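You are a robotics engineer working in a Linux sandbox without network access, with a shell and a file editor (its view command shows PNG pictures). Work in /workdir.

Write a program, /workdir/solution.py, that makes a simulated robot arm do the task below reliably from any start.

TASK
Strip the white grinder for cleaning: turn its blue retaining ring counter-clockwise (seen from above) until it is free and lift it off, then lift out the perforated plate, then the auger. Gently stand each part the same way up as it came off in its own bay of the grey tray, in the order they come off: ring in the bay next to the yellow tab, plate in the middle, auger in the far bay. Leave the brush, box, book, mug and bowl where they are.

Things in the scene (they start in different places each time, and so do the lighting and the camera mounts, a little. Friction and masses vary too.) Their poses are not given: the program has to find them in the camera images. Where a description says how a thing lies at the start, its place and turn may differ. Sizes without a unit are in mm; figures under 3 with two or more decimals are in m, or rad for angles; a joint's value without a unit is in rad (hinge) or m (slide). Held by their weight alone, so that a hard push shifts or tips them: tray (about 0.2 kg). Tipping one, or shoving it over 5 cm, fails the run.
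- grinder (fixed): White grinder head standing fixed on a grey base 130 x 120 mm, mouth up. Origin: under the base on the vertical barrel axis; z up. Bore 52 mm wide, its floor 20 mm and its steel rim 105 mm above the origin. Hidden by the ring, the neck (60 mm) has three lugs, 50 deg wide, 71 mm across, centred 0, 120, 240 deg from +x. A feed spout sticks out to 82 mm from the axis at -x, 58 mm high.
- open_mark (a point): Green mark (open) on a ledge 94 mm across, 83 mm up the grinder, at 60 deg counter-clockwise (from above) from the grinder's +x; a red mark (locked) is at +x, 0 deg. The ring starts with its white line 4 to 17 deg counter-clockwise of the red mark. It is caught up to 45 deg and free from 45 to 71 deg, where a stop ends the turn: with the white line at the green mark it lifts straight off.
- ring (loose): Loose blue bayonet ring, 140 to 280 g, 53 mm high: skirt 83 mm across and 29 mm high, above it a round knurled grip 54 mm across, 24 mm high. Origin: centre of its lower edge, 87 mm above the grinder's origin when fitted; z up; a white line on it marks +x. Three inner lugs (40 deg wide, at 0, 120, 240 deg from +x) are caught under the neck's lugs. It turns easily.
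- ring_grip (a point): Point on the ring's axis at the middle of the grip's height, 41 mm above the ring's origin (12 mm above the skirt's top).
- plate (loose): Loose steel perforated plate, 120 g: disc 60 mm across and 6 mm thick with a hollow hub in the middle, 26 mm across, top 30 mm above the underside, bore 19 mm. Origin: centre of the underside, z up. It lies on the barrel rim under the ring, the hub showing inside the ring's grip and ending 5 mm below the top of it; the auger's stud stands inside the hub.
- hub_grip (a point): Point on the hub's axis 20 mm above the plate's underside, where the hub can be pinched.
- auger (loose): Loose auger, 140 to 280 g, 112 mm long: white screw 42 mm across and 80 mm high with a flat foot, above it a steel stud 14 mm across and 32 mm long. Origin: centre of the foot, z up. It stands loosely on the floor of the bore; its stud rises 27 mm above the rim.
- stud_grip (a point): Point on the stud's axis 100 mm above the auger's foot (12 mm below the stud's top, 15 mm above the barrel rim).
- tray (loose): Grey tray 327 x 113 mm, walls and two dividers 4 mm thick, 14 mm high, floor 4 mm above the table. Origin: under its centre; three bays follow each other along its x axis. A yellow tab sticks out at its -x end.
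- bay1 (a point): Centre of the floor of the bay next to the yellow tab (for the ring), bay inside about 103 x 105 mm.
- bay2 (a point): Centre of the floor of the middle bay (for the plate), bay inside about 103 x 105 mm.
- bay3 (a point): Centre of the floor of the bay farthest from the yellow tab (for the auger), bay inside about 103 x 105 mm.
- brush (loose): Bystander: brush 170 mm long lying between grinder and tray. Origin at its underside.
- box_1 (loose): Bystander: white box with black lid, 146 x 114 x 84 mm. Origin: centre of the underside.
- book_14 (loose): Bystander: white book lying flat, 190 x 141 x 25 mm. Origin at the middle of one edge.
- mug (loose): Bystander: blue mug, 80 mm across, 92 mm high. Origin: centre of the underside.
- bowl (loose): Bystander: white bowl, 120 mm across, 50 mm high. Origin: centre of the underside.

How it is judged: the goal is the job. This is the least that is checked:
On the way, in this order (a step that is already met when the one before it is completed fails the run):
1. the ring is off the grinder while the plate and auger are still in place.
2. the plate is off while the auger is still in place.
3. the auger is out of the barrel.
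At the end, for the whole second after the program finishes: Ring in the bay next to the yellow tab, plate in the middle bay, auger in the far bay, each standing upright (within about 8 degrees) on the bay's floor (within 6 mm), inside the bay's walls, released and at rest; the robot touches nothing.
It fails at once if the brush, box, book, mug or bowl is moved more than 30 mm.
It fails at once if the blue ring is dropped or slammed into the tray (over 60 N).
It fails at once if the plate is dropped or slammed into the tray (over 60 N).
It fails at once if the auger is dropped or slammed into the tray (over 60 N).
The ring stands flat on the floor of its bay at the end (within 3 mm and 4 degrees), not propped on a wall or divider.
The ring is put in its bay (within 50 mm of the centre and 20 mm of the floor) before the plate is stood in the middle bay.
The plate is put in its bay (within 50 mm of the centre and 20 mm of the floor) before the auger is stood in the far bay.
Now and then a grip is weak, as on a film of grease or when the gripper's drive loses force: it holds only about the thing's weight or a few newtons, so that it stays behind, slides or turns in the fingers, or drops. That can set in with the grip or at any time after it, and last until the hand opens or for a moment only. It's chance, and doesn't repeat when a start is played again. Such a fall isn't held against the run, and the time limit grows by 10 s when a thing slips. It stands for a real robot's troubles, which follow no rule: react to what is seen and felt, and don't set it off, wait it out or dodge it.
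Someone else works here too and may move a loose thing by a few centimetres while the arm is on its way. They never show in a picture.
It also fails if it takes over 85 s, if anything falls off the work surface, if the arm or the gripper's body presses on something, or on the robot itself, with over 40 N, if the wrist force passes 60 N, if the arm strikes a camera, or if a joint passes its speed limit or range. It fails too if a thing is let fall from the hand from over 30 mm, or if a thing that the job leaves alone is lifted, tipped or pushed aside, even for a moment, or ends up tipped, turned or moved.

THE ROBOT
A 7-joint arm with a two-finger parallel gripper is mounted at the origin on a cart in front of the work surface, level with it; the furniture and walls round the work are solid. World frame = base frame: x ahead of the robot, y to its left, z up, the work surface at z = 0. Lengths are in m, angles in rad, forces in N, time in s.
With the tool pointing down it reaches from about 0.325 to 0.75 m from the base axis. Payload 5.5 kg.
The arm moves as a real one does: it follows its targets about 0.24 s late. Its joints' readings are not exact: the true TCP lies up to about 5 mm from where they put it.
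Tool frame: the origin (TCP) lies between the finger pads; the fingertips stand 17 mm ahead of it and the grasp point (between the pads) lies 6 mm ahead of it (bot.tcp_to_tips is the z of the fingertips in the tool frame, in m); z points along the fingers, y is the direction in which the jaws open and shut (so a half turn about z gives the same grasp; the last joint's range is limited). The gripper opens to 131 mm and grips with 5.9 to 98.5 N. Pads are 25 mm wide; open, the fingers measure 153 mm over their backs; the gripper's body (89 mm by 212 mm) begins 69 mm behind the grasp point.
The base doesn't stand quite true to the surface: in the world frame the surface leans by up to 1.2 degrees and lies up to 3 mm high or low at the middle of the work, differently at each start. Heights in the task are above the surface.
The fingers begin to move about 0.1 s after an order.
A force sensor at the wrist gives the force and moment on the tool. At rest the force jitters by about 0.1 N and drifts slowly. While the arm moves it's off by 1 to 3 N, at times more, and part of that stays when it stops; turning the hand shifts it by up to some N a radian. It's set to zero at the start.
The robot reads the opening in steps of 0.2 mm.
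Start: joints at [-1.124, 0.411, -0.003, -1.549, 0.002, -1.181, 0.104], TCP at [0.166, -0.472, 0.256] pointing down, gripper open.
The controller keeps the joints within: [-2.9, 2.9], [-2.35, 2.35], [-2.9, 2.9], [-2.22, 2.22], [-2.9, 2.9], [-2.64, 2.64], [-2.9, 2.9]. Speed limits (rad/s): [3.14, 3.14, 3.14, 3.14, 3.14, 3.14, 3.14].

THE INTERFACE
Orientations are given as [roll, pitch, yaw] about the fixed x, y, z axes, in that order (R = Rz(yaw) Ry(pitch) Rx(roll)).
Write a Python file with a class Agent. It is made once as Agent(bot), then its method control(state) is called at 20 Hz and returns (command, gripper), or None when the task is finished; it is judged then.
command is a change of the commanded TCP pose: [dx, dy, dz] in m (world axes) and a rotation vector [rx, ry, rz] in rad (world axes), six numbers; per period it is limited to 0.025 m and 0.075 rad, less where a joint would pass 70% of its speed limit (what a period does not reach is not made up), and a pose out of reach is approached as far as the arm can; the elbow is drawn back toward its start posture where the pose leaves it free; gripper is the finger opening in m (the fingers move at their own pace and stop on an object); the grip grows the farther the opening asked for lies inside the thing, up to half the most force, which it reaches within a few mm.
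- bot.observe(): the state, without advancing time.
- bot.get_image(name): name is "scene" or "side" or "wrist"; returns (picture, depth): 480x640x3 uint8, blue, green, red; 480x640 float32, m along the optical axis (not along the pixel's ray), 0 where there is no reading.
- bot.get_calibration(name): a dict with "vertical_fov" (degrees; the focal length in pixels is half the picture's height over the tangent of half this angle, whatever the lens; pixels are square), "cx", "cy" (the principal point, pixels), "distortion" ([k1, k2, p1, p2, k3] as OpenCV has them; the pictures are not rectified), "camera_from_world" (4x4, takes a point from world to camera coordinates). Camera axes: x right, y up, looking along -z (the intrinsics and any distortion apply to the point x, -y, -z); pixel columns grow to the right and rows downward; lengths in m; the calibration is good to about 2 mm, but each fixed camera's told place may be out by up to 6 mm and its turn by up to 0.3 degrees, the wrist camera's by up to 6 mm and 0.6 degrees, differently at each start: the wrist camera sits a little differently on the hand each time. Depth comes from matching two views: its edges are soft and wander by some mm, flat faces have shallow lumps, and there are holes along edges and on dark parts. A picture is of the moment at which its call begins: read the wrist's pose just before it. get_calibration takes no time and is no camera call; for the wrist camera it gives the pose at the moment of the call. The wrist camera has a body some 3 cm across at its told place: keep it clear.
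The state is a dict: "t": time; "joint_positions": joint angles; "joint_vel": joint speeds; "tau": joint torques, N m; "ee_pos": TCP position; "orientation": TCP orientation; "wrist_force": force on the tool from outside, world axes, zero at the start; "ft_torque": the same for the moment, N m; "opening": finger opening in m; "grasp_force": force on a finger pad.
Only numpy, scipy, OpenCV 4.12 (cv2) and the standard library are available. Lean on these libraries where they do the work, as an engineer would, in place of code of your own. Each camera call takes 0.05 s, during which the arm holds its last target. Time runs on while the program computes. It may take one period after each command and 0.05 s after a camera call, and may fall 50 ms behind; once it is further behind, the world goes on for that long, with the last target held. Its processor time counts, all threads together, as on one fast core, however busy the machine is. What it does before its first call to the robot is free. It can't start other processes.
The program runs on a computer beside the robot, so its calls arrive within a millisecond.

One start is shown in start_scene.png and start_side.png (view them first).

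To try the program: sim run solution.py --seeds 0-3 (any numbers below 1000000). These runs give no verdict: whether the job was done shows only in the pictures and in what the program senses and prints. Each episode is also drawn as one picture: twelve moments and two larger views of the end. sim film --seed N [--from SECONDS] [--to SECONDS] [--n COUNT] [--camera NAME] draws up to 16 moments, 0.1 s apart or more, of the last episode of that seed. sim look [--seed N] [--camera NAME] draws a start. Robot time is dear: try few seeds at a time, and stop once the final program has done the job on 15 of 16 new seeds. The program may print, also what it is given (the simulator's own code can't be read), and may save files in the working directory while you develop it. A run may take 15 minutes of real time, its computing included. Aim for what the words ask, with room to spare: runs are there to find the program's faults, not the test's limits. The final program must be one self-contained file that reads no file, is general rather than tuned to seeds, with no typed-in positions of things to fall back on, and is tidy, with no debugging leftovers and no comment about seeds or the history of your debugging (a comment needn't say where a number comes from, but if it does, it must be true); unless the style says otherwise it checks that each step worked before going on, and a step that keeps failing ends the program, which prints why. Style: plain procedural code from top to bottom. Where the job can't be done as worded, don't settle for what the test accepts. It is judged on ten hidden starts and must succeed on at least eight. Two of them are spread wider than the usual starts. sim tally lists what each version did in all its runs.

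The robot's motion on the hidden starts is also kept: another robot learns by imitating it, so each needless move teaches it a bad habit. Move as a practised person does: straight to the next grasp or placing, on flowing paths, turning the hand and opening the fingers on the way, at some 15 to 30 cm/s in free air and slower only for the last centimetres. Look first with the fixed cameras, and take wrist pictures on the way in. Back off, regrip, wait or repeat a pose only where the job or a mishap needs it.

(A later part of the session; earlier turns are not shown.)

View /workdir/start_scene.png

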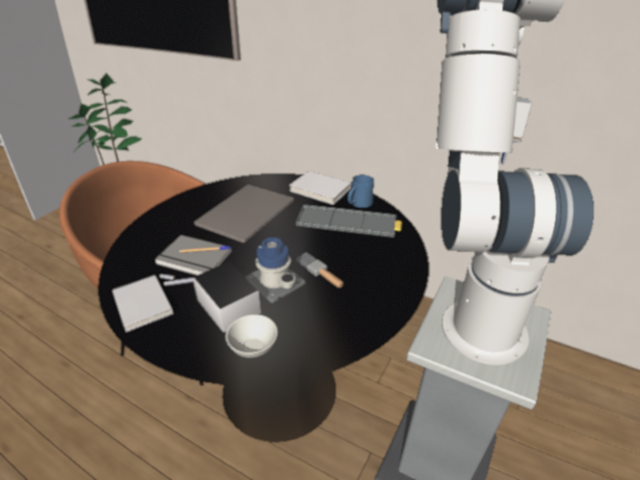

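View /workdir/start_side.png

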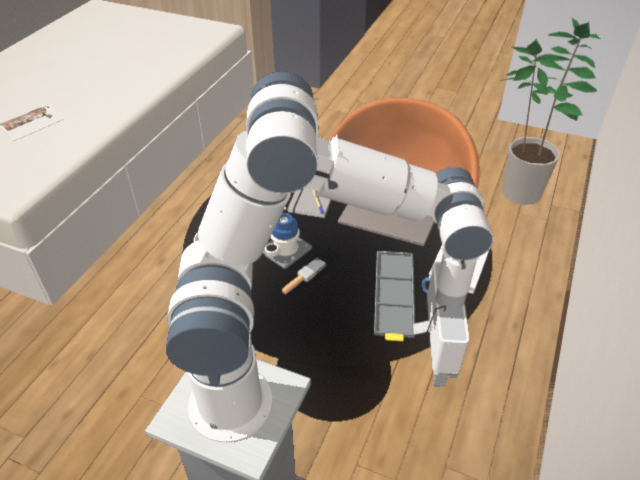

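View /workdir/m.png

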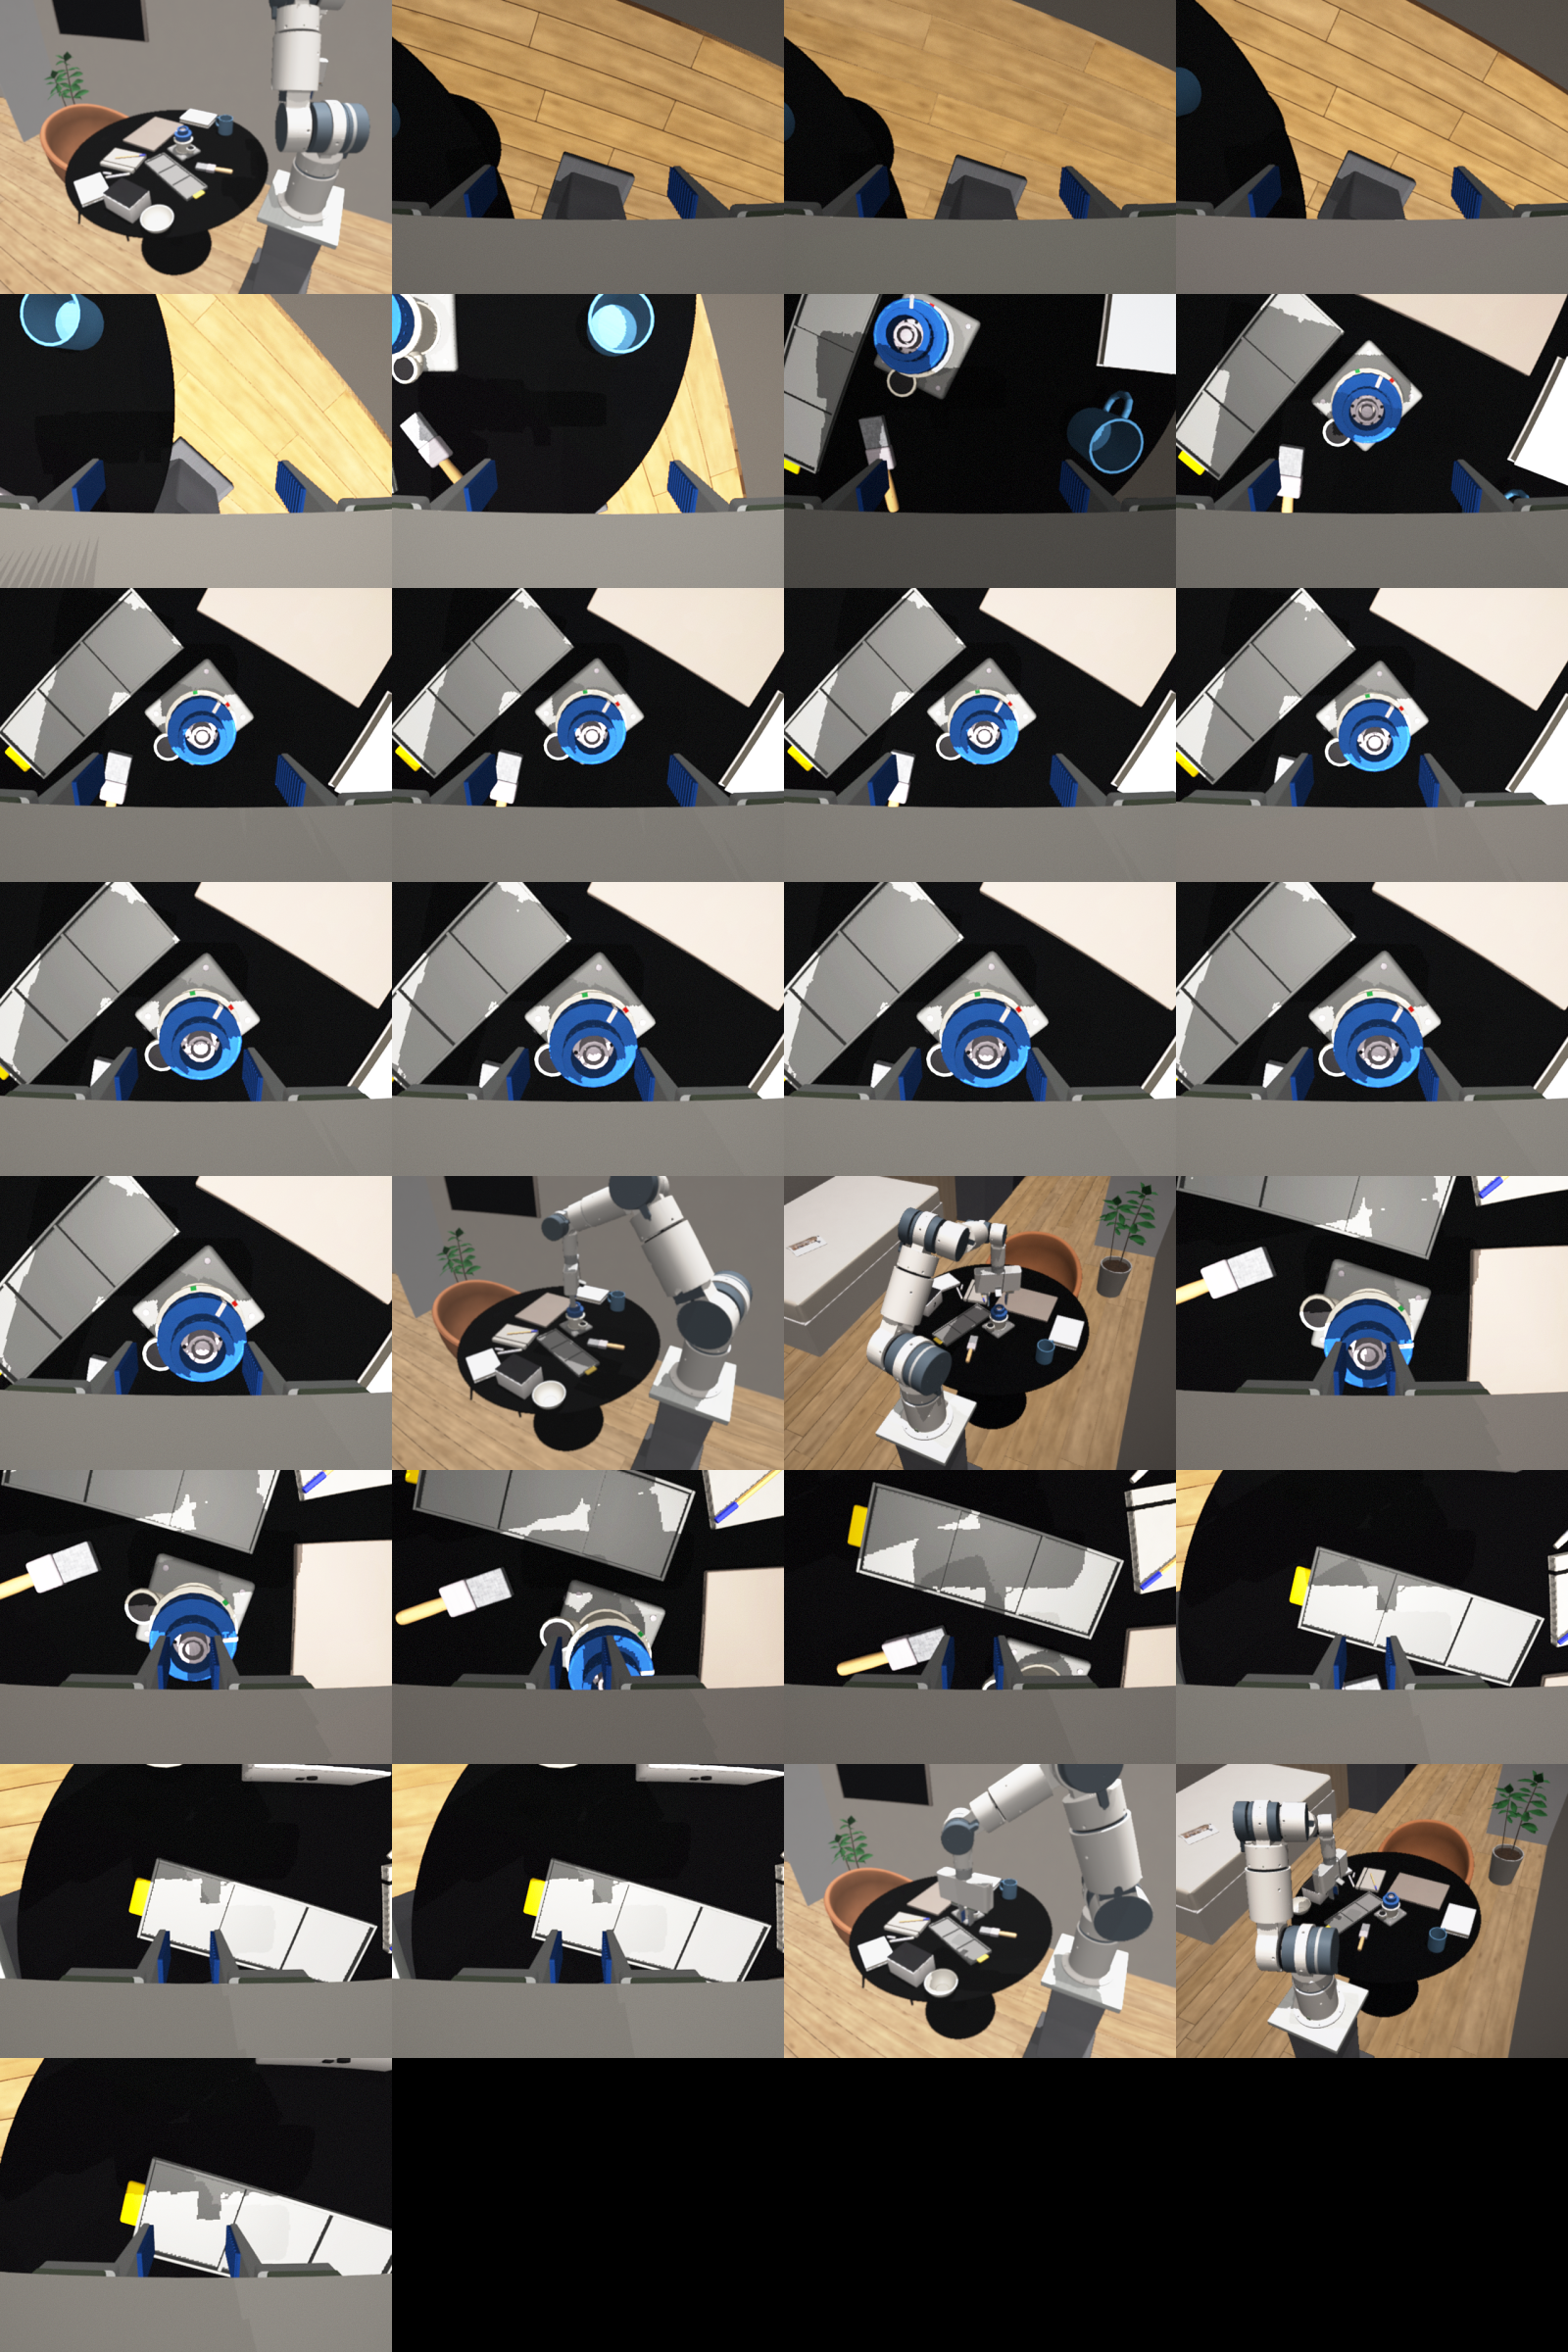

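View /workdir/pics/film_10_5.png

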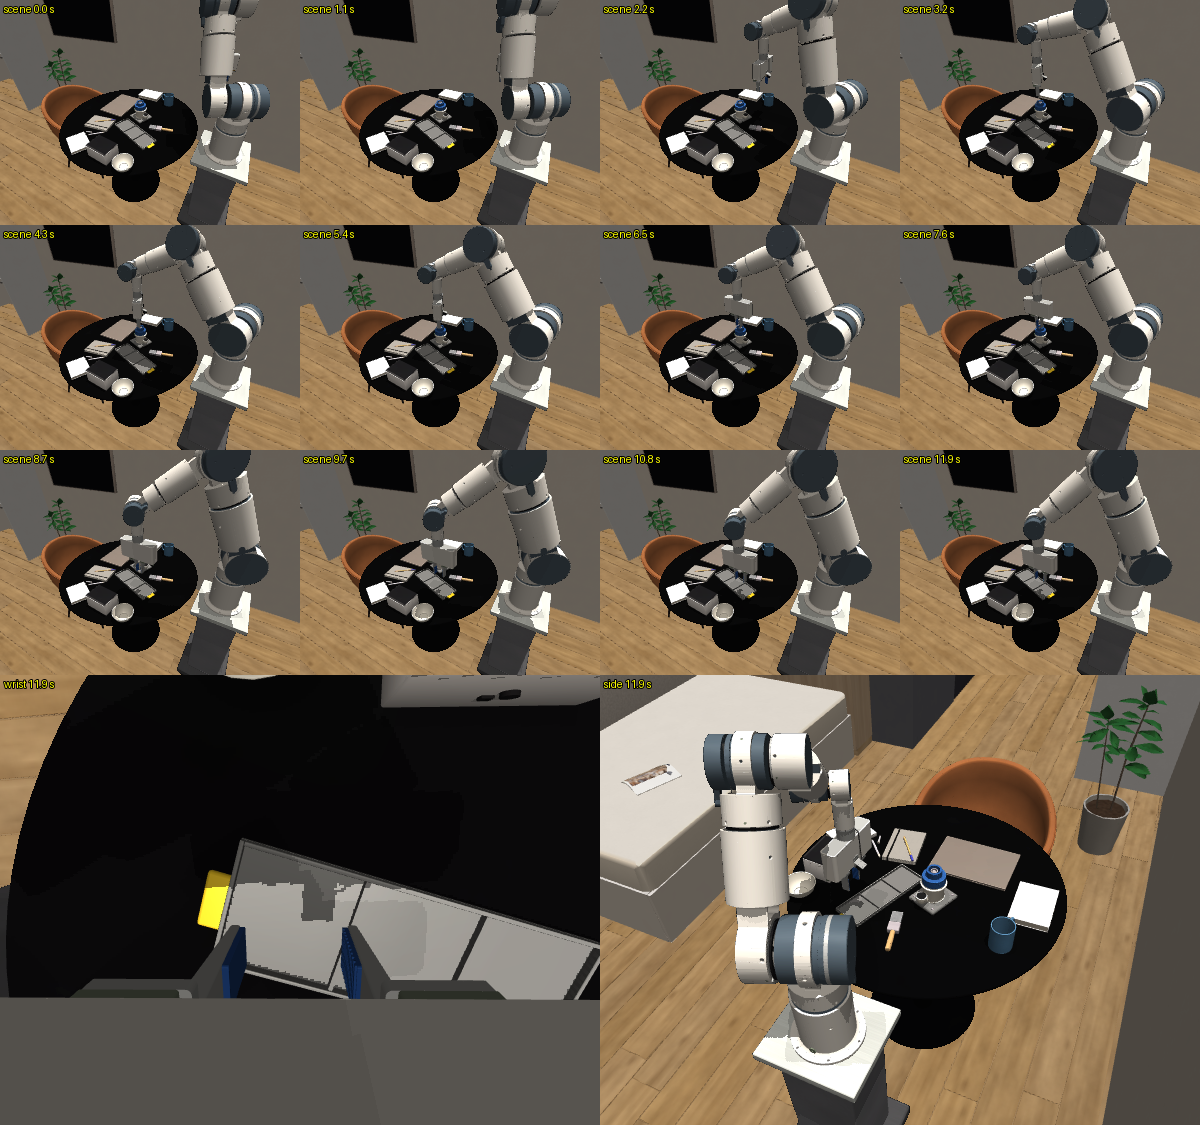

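```bash
cd /workdir; python3 -c "
from u import *
rows=[]
for f,idx in (('e_6177',(9,16,28)),('e_6268',(16,))):
  log,pics=pickle.load(open(f'data/{f}.pkl','rb'))
  for i in idx:
    n,st,c,im,dep=pics[i]; P=cloud(c,dep)
    z=np.clip((P[...,2]+0.01)/0.04,0,1) if i in(9,28) else np.clip((P[...,2]-.08)/.07,0,1)
    zi=cv2.applyColorMap((z*255).astype(np.uint8),cv2.COLORMAP_TURBO); zi[dep==0]=0
    rows.append(np.hstack([im,zi]))
cv2.imwrite('m.png',np.vstack(rows))
import glob
for f in sorted(glob.glob('data/s*.pkl')):
    d=pickle.load(open(f,'rb')); st=d['st']; c,im,dep=d['wrist']
    R=Rot.from_euler('xyz',st['orientation']).as_matrix(); T=np.linalg.inv(c['camera_from_world'])
    Q=(cloud(c,dep)-st['ee_pos'])@R
    hsv=cv2.cvtColor(im,cv2.COLOR_BGR2HSV)
    print(f,st['ee_pos'].round(4),st['orientation'].round(4),(R.T@(T[:3,3]-st['ee_pos'])).round(4),Rot.from_matrix(R.T@T[:3,:3]).as_euler('xyz',degrees=True).round(2),round(c['vertical_fov'],1))
    for s in (-1,1):
        m=(dep>0)&(dep<.25)&(hsv[...,1]>130)&(abs(hsv[...,0]-112.)<12)&(s*Q[...,1]>0)
        q=Q[m]*1000; print('   ',m.sum(),np.percentile(q,[2,50,98],axis=0).T.round(1).tolist())
"
```

View /workdir/m.png

```text
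data/s0.pkl [ 0.1673 -0.4711  0.2552] [-3.1399e+00  4.0000e-04 -1.2311e+00] [ 0.0863  0.0047 -0.1649] [ 1.6369e+02 -1.0000e-02  8.9970e+01] 58.1
    3044 [[-16.9, -1.0, 9.1], [-69.5, -65.0, -64.2], [-31.1, -13.7, 17.5]]
    2737 [[-14.0, -1.0, 8.7], [65.4, 66.4, 68.8], [-31.6, -15.6, 13.9]]
data/s1.pkl [ 0.166  -0.4682  0.2531] [-3.1405  0.0069 -1.2309] [ 0.0863  0.0047 -0.1649] [ 1.6369e+02 -1.0000e-02  8.9970e+01] 58.1
    3202 [[-10.3, 4.1, 13.6], [-68.4, -65.4, -64.5], [-35.5, -17.9, 12.8]]
    2845 [[-9.3, 4.3, 13.8], [64.7, 65.5, 68.0], [-34.7, -18.1, 11.6]]
data/s2.pkl [ 0.1656 -0.4682  0.2531] [-3.1407  0.0069 -1.2315] [ 0.0863  0.0047 -0.1649] [ 1.6369e+02 -1.0000e-02  8.9970e+01] 58.1
    3266 [[-16.0, 0.8, 10.7], [-75.0, -69.7, -68.9], [-33.6, -16.3, 17.0]]
    599 [[-13.7, -2.5, 10.7], [60.6, 61.5, 63.8], [-33.6, -31.5, 7.8]]
data/s3.pkl [ 0.1658 -0.4682  0.2531] [-3.1406  0.0069 -1.2312] [ 0.0863  0.0047 -0.1649] [ 1.6369e+02 -1.0000e-02  8.9970e+01] 58.1
    3158 [[-16.2, 0.1, 9.8], [-68.0, -63.9, -63.1], [-34.9, -17.8, 15.0]]
    2892 [[-13.1, 0.5, 10.3], [66.4, 67.2, 69.8], [-33.5, -17.6, 13.1]]
data/s4.pkl [ 0.1657 -0.4682  0.2531] [-3.1407  0.0069 -1.2314] [ 0.0863  0.0047 -0.1649] [ 1.6369e+02 -1.0000e-02  8.9970e+01] 58.1
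    3367 [[-13.4, 3.1, 12.7], [-67.8, -63.8, -62.9], [-37.2, -20.0, 12.2]]
    3036 [[-10.4, 3.9, 13.5], [66.3, 67.1, 69.9], [-36.6, -20.9, 9.6]]
data/s5.pkl [ 0.1657 -0.4682  0.2531] [-3.1407  0.0069 -1.2314] [ 0.0863  0.0047 -0.1649] [ 1.6369e+02 -1.0000e-02  8.9970e+01] 58.1
    2788 [[-10.6, 5.0, 14.0], [-69.2, -65.5, -64.6], [-28.1, -10.2, 22.8]]
    1981 [[-7.2, 4.9, 14.6], [64.7, 65.4, 67.7], [-27.6, -12.6, 16.8]]
data/s6.pkl [ 0.1658 -0.4682  0.2531] [-3.1406  0.007  -1.2311] [ 0.0863  0.0047 -0.1649] [ 1.6369e+02 -1.0000e-02  8.9970e+01] 58.1
    2787 [[-7.6, 8.8, 17.8], [-68.3, -64.3, -63.5], [-29.7, -11.4, 18.9]]
    2557 [[-5.8, 8.5, 17.3], [65.9, 66.8, 69.4], [-29.7, -11.7, 16.3]]
data/s7.pkl [ 0.1673 -0.4711  0.2552] [-3.1399e+00  4.0000e-04 -1.2310e+00] [ 0.0863  0.0047 -0.165 ] [ 1.6369e+02 -1.0000e-02  8.9970e+01] 58.1
    3237 [[-15.6, 2.3, 12.2], [-72.9, -67.5, -66.6], [-33.4, -15.3, 20.1]]
    2698 [[-9.1, 4.1, 13.4], [63.1, 63.9, 66.3], [-33.5, -17.1, 10.8]]
```

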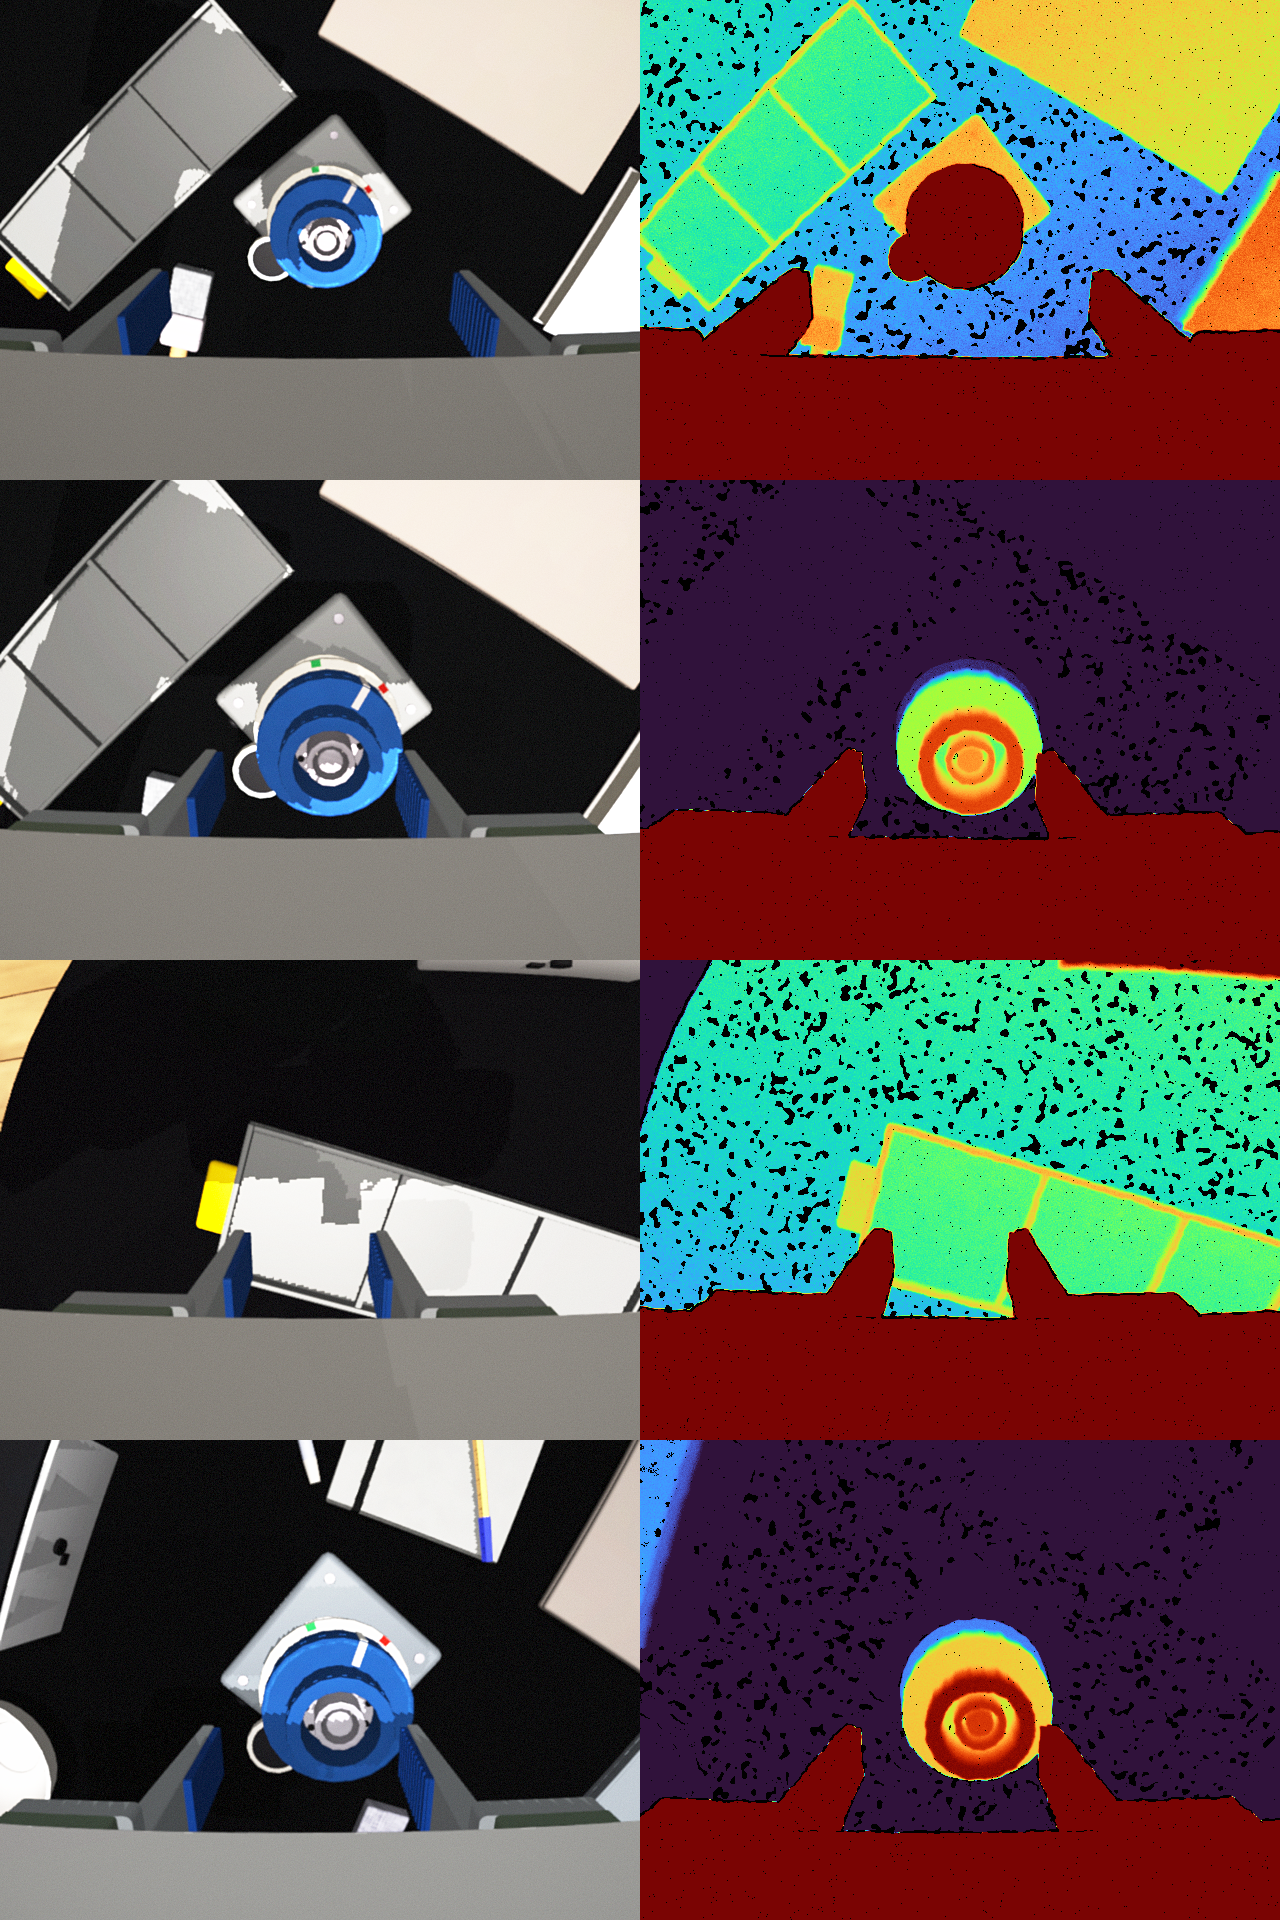

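```bash
cd /workdir; python3 -c "
from u import *
import glob
rows=[]
for f in sorted(glob.glob('data/s*.pkl'))[:4]:
    d=pickle.load(open(f,'rb')); st=d['st']; c,im,dep=d['wrist']
    R=Rot.from_euler('xyz',st['orientation']).as_matrix()
    Q=(cloud(c,dep)-st['ee_pos'])@R
    m=(dep>0)&(dep<.25); q=Q[m]*1000; col=np.clip(im[m].astype(int)*2+30,0,255)
    S=3.5
    def view(a,b,w,h,oa,ob,sel=slice(None)):
        o=np.zeros((h,w,3),np.uint8)
        for g in range(-120,121,10):
            cv2.line(o,(int(g*S+oa),0),(int(g*S+oa),h),(0,90 if g==0 else 40,0)); cv2.line(o,(0,int(g*S+ob)),(w,int(g*S+ob)),(0,90 if g==0 else 40,0))
        u=(q[sel,a]*S+oa).astype(int); v=(q[sel,b]*S+ob).astype(int); k=(u>=0)&(u<w)&(v>=0)&(v<h); o[v[k],u[k]]=col[sel][k]; return o
    rows.append(np.hstack([view(1,2,800,460,400,360),view(0,2,350,460,140,360,q[:,1]<0),view(0,2,350,460,140,360,q[:,1]>0)]))
cv2.imwrite('m.png',np.vstack(rows))
"
```

View /workdir/m.png

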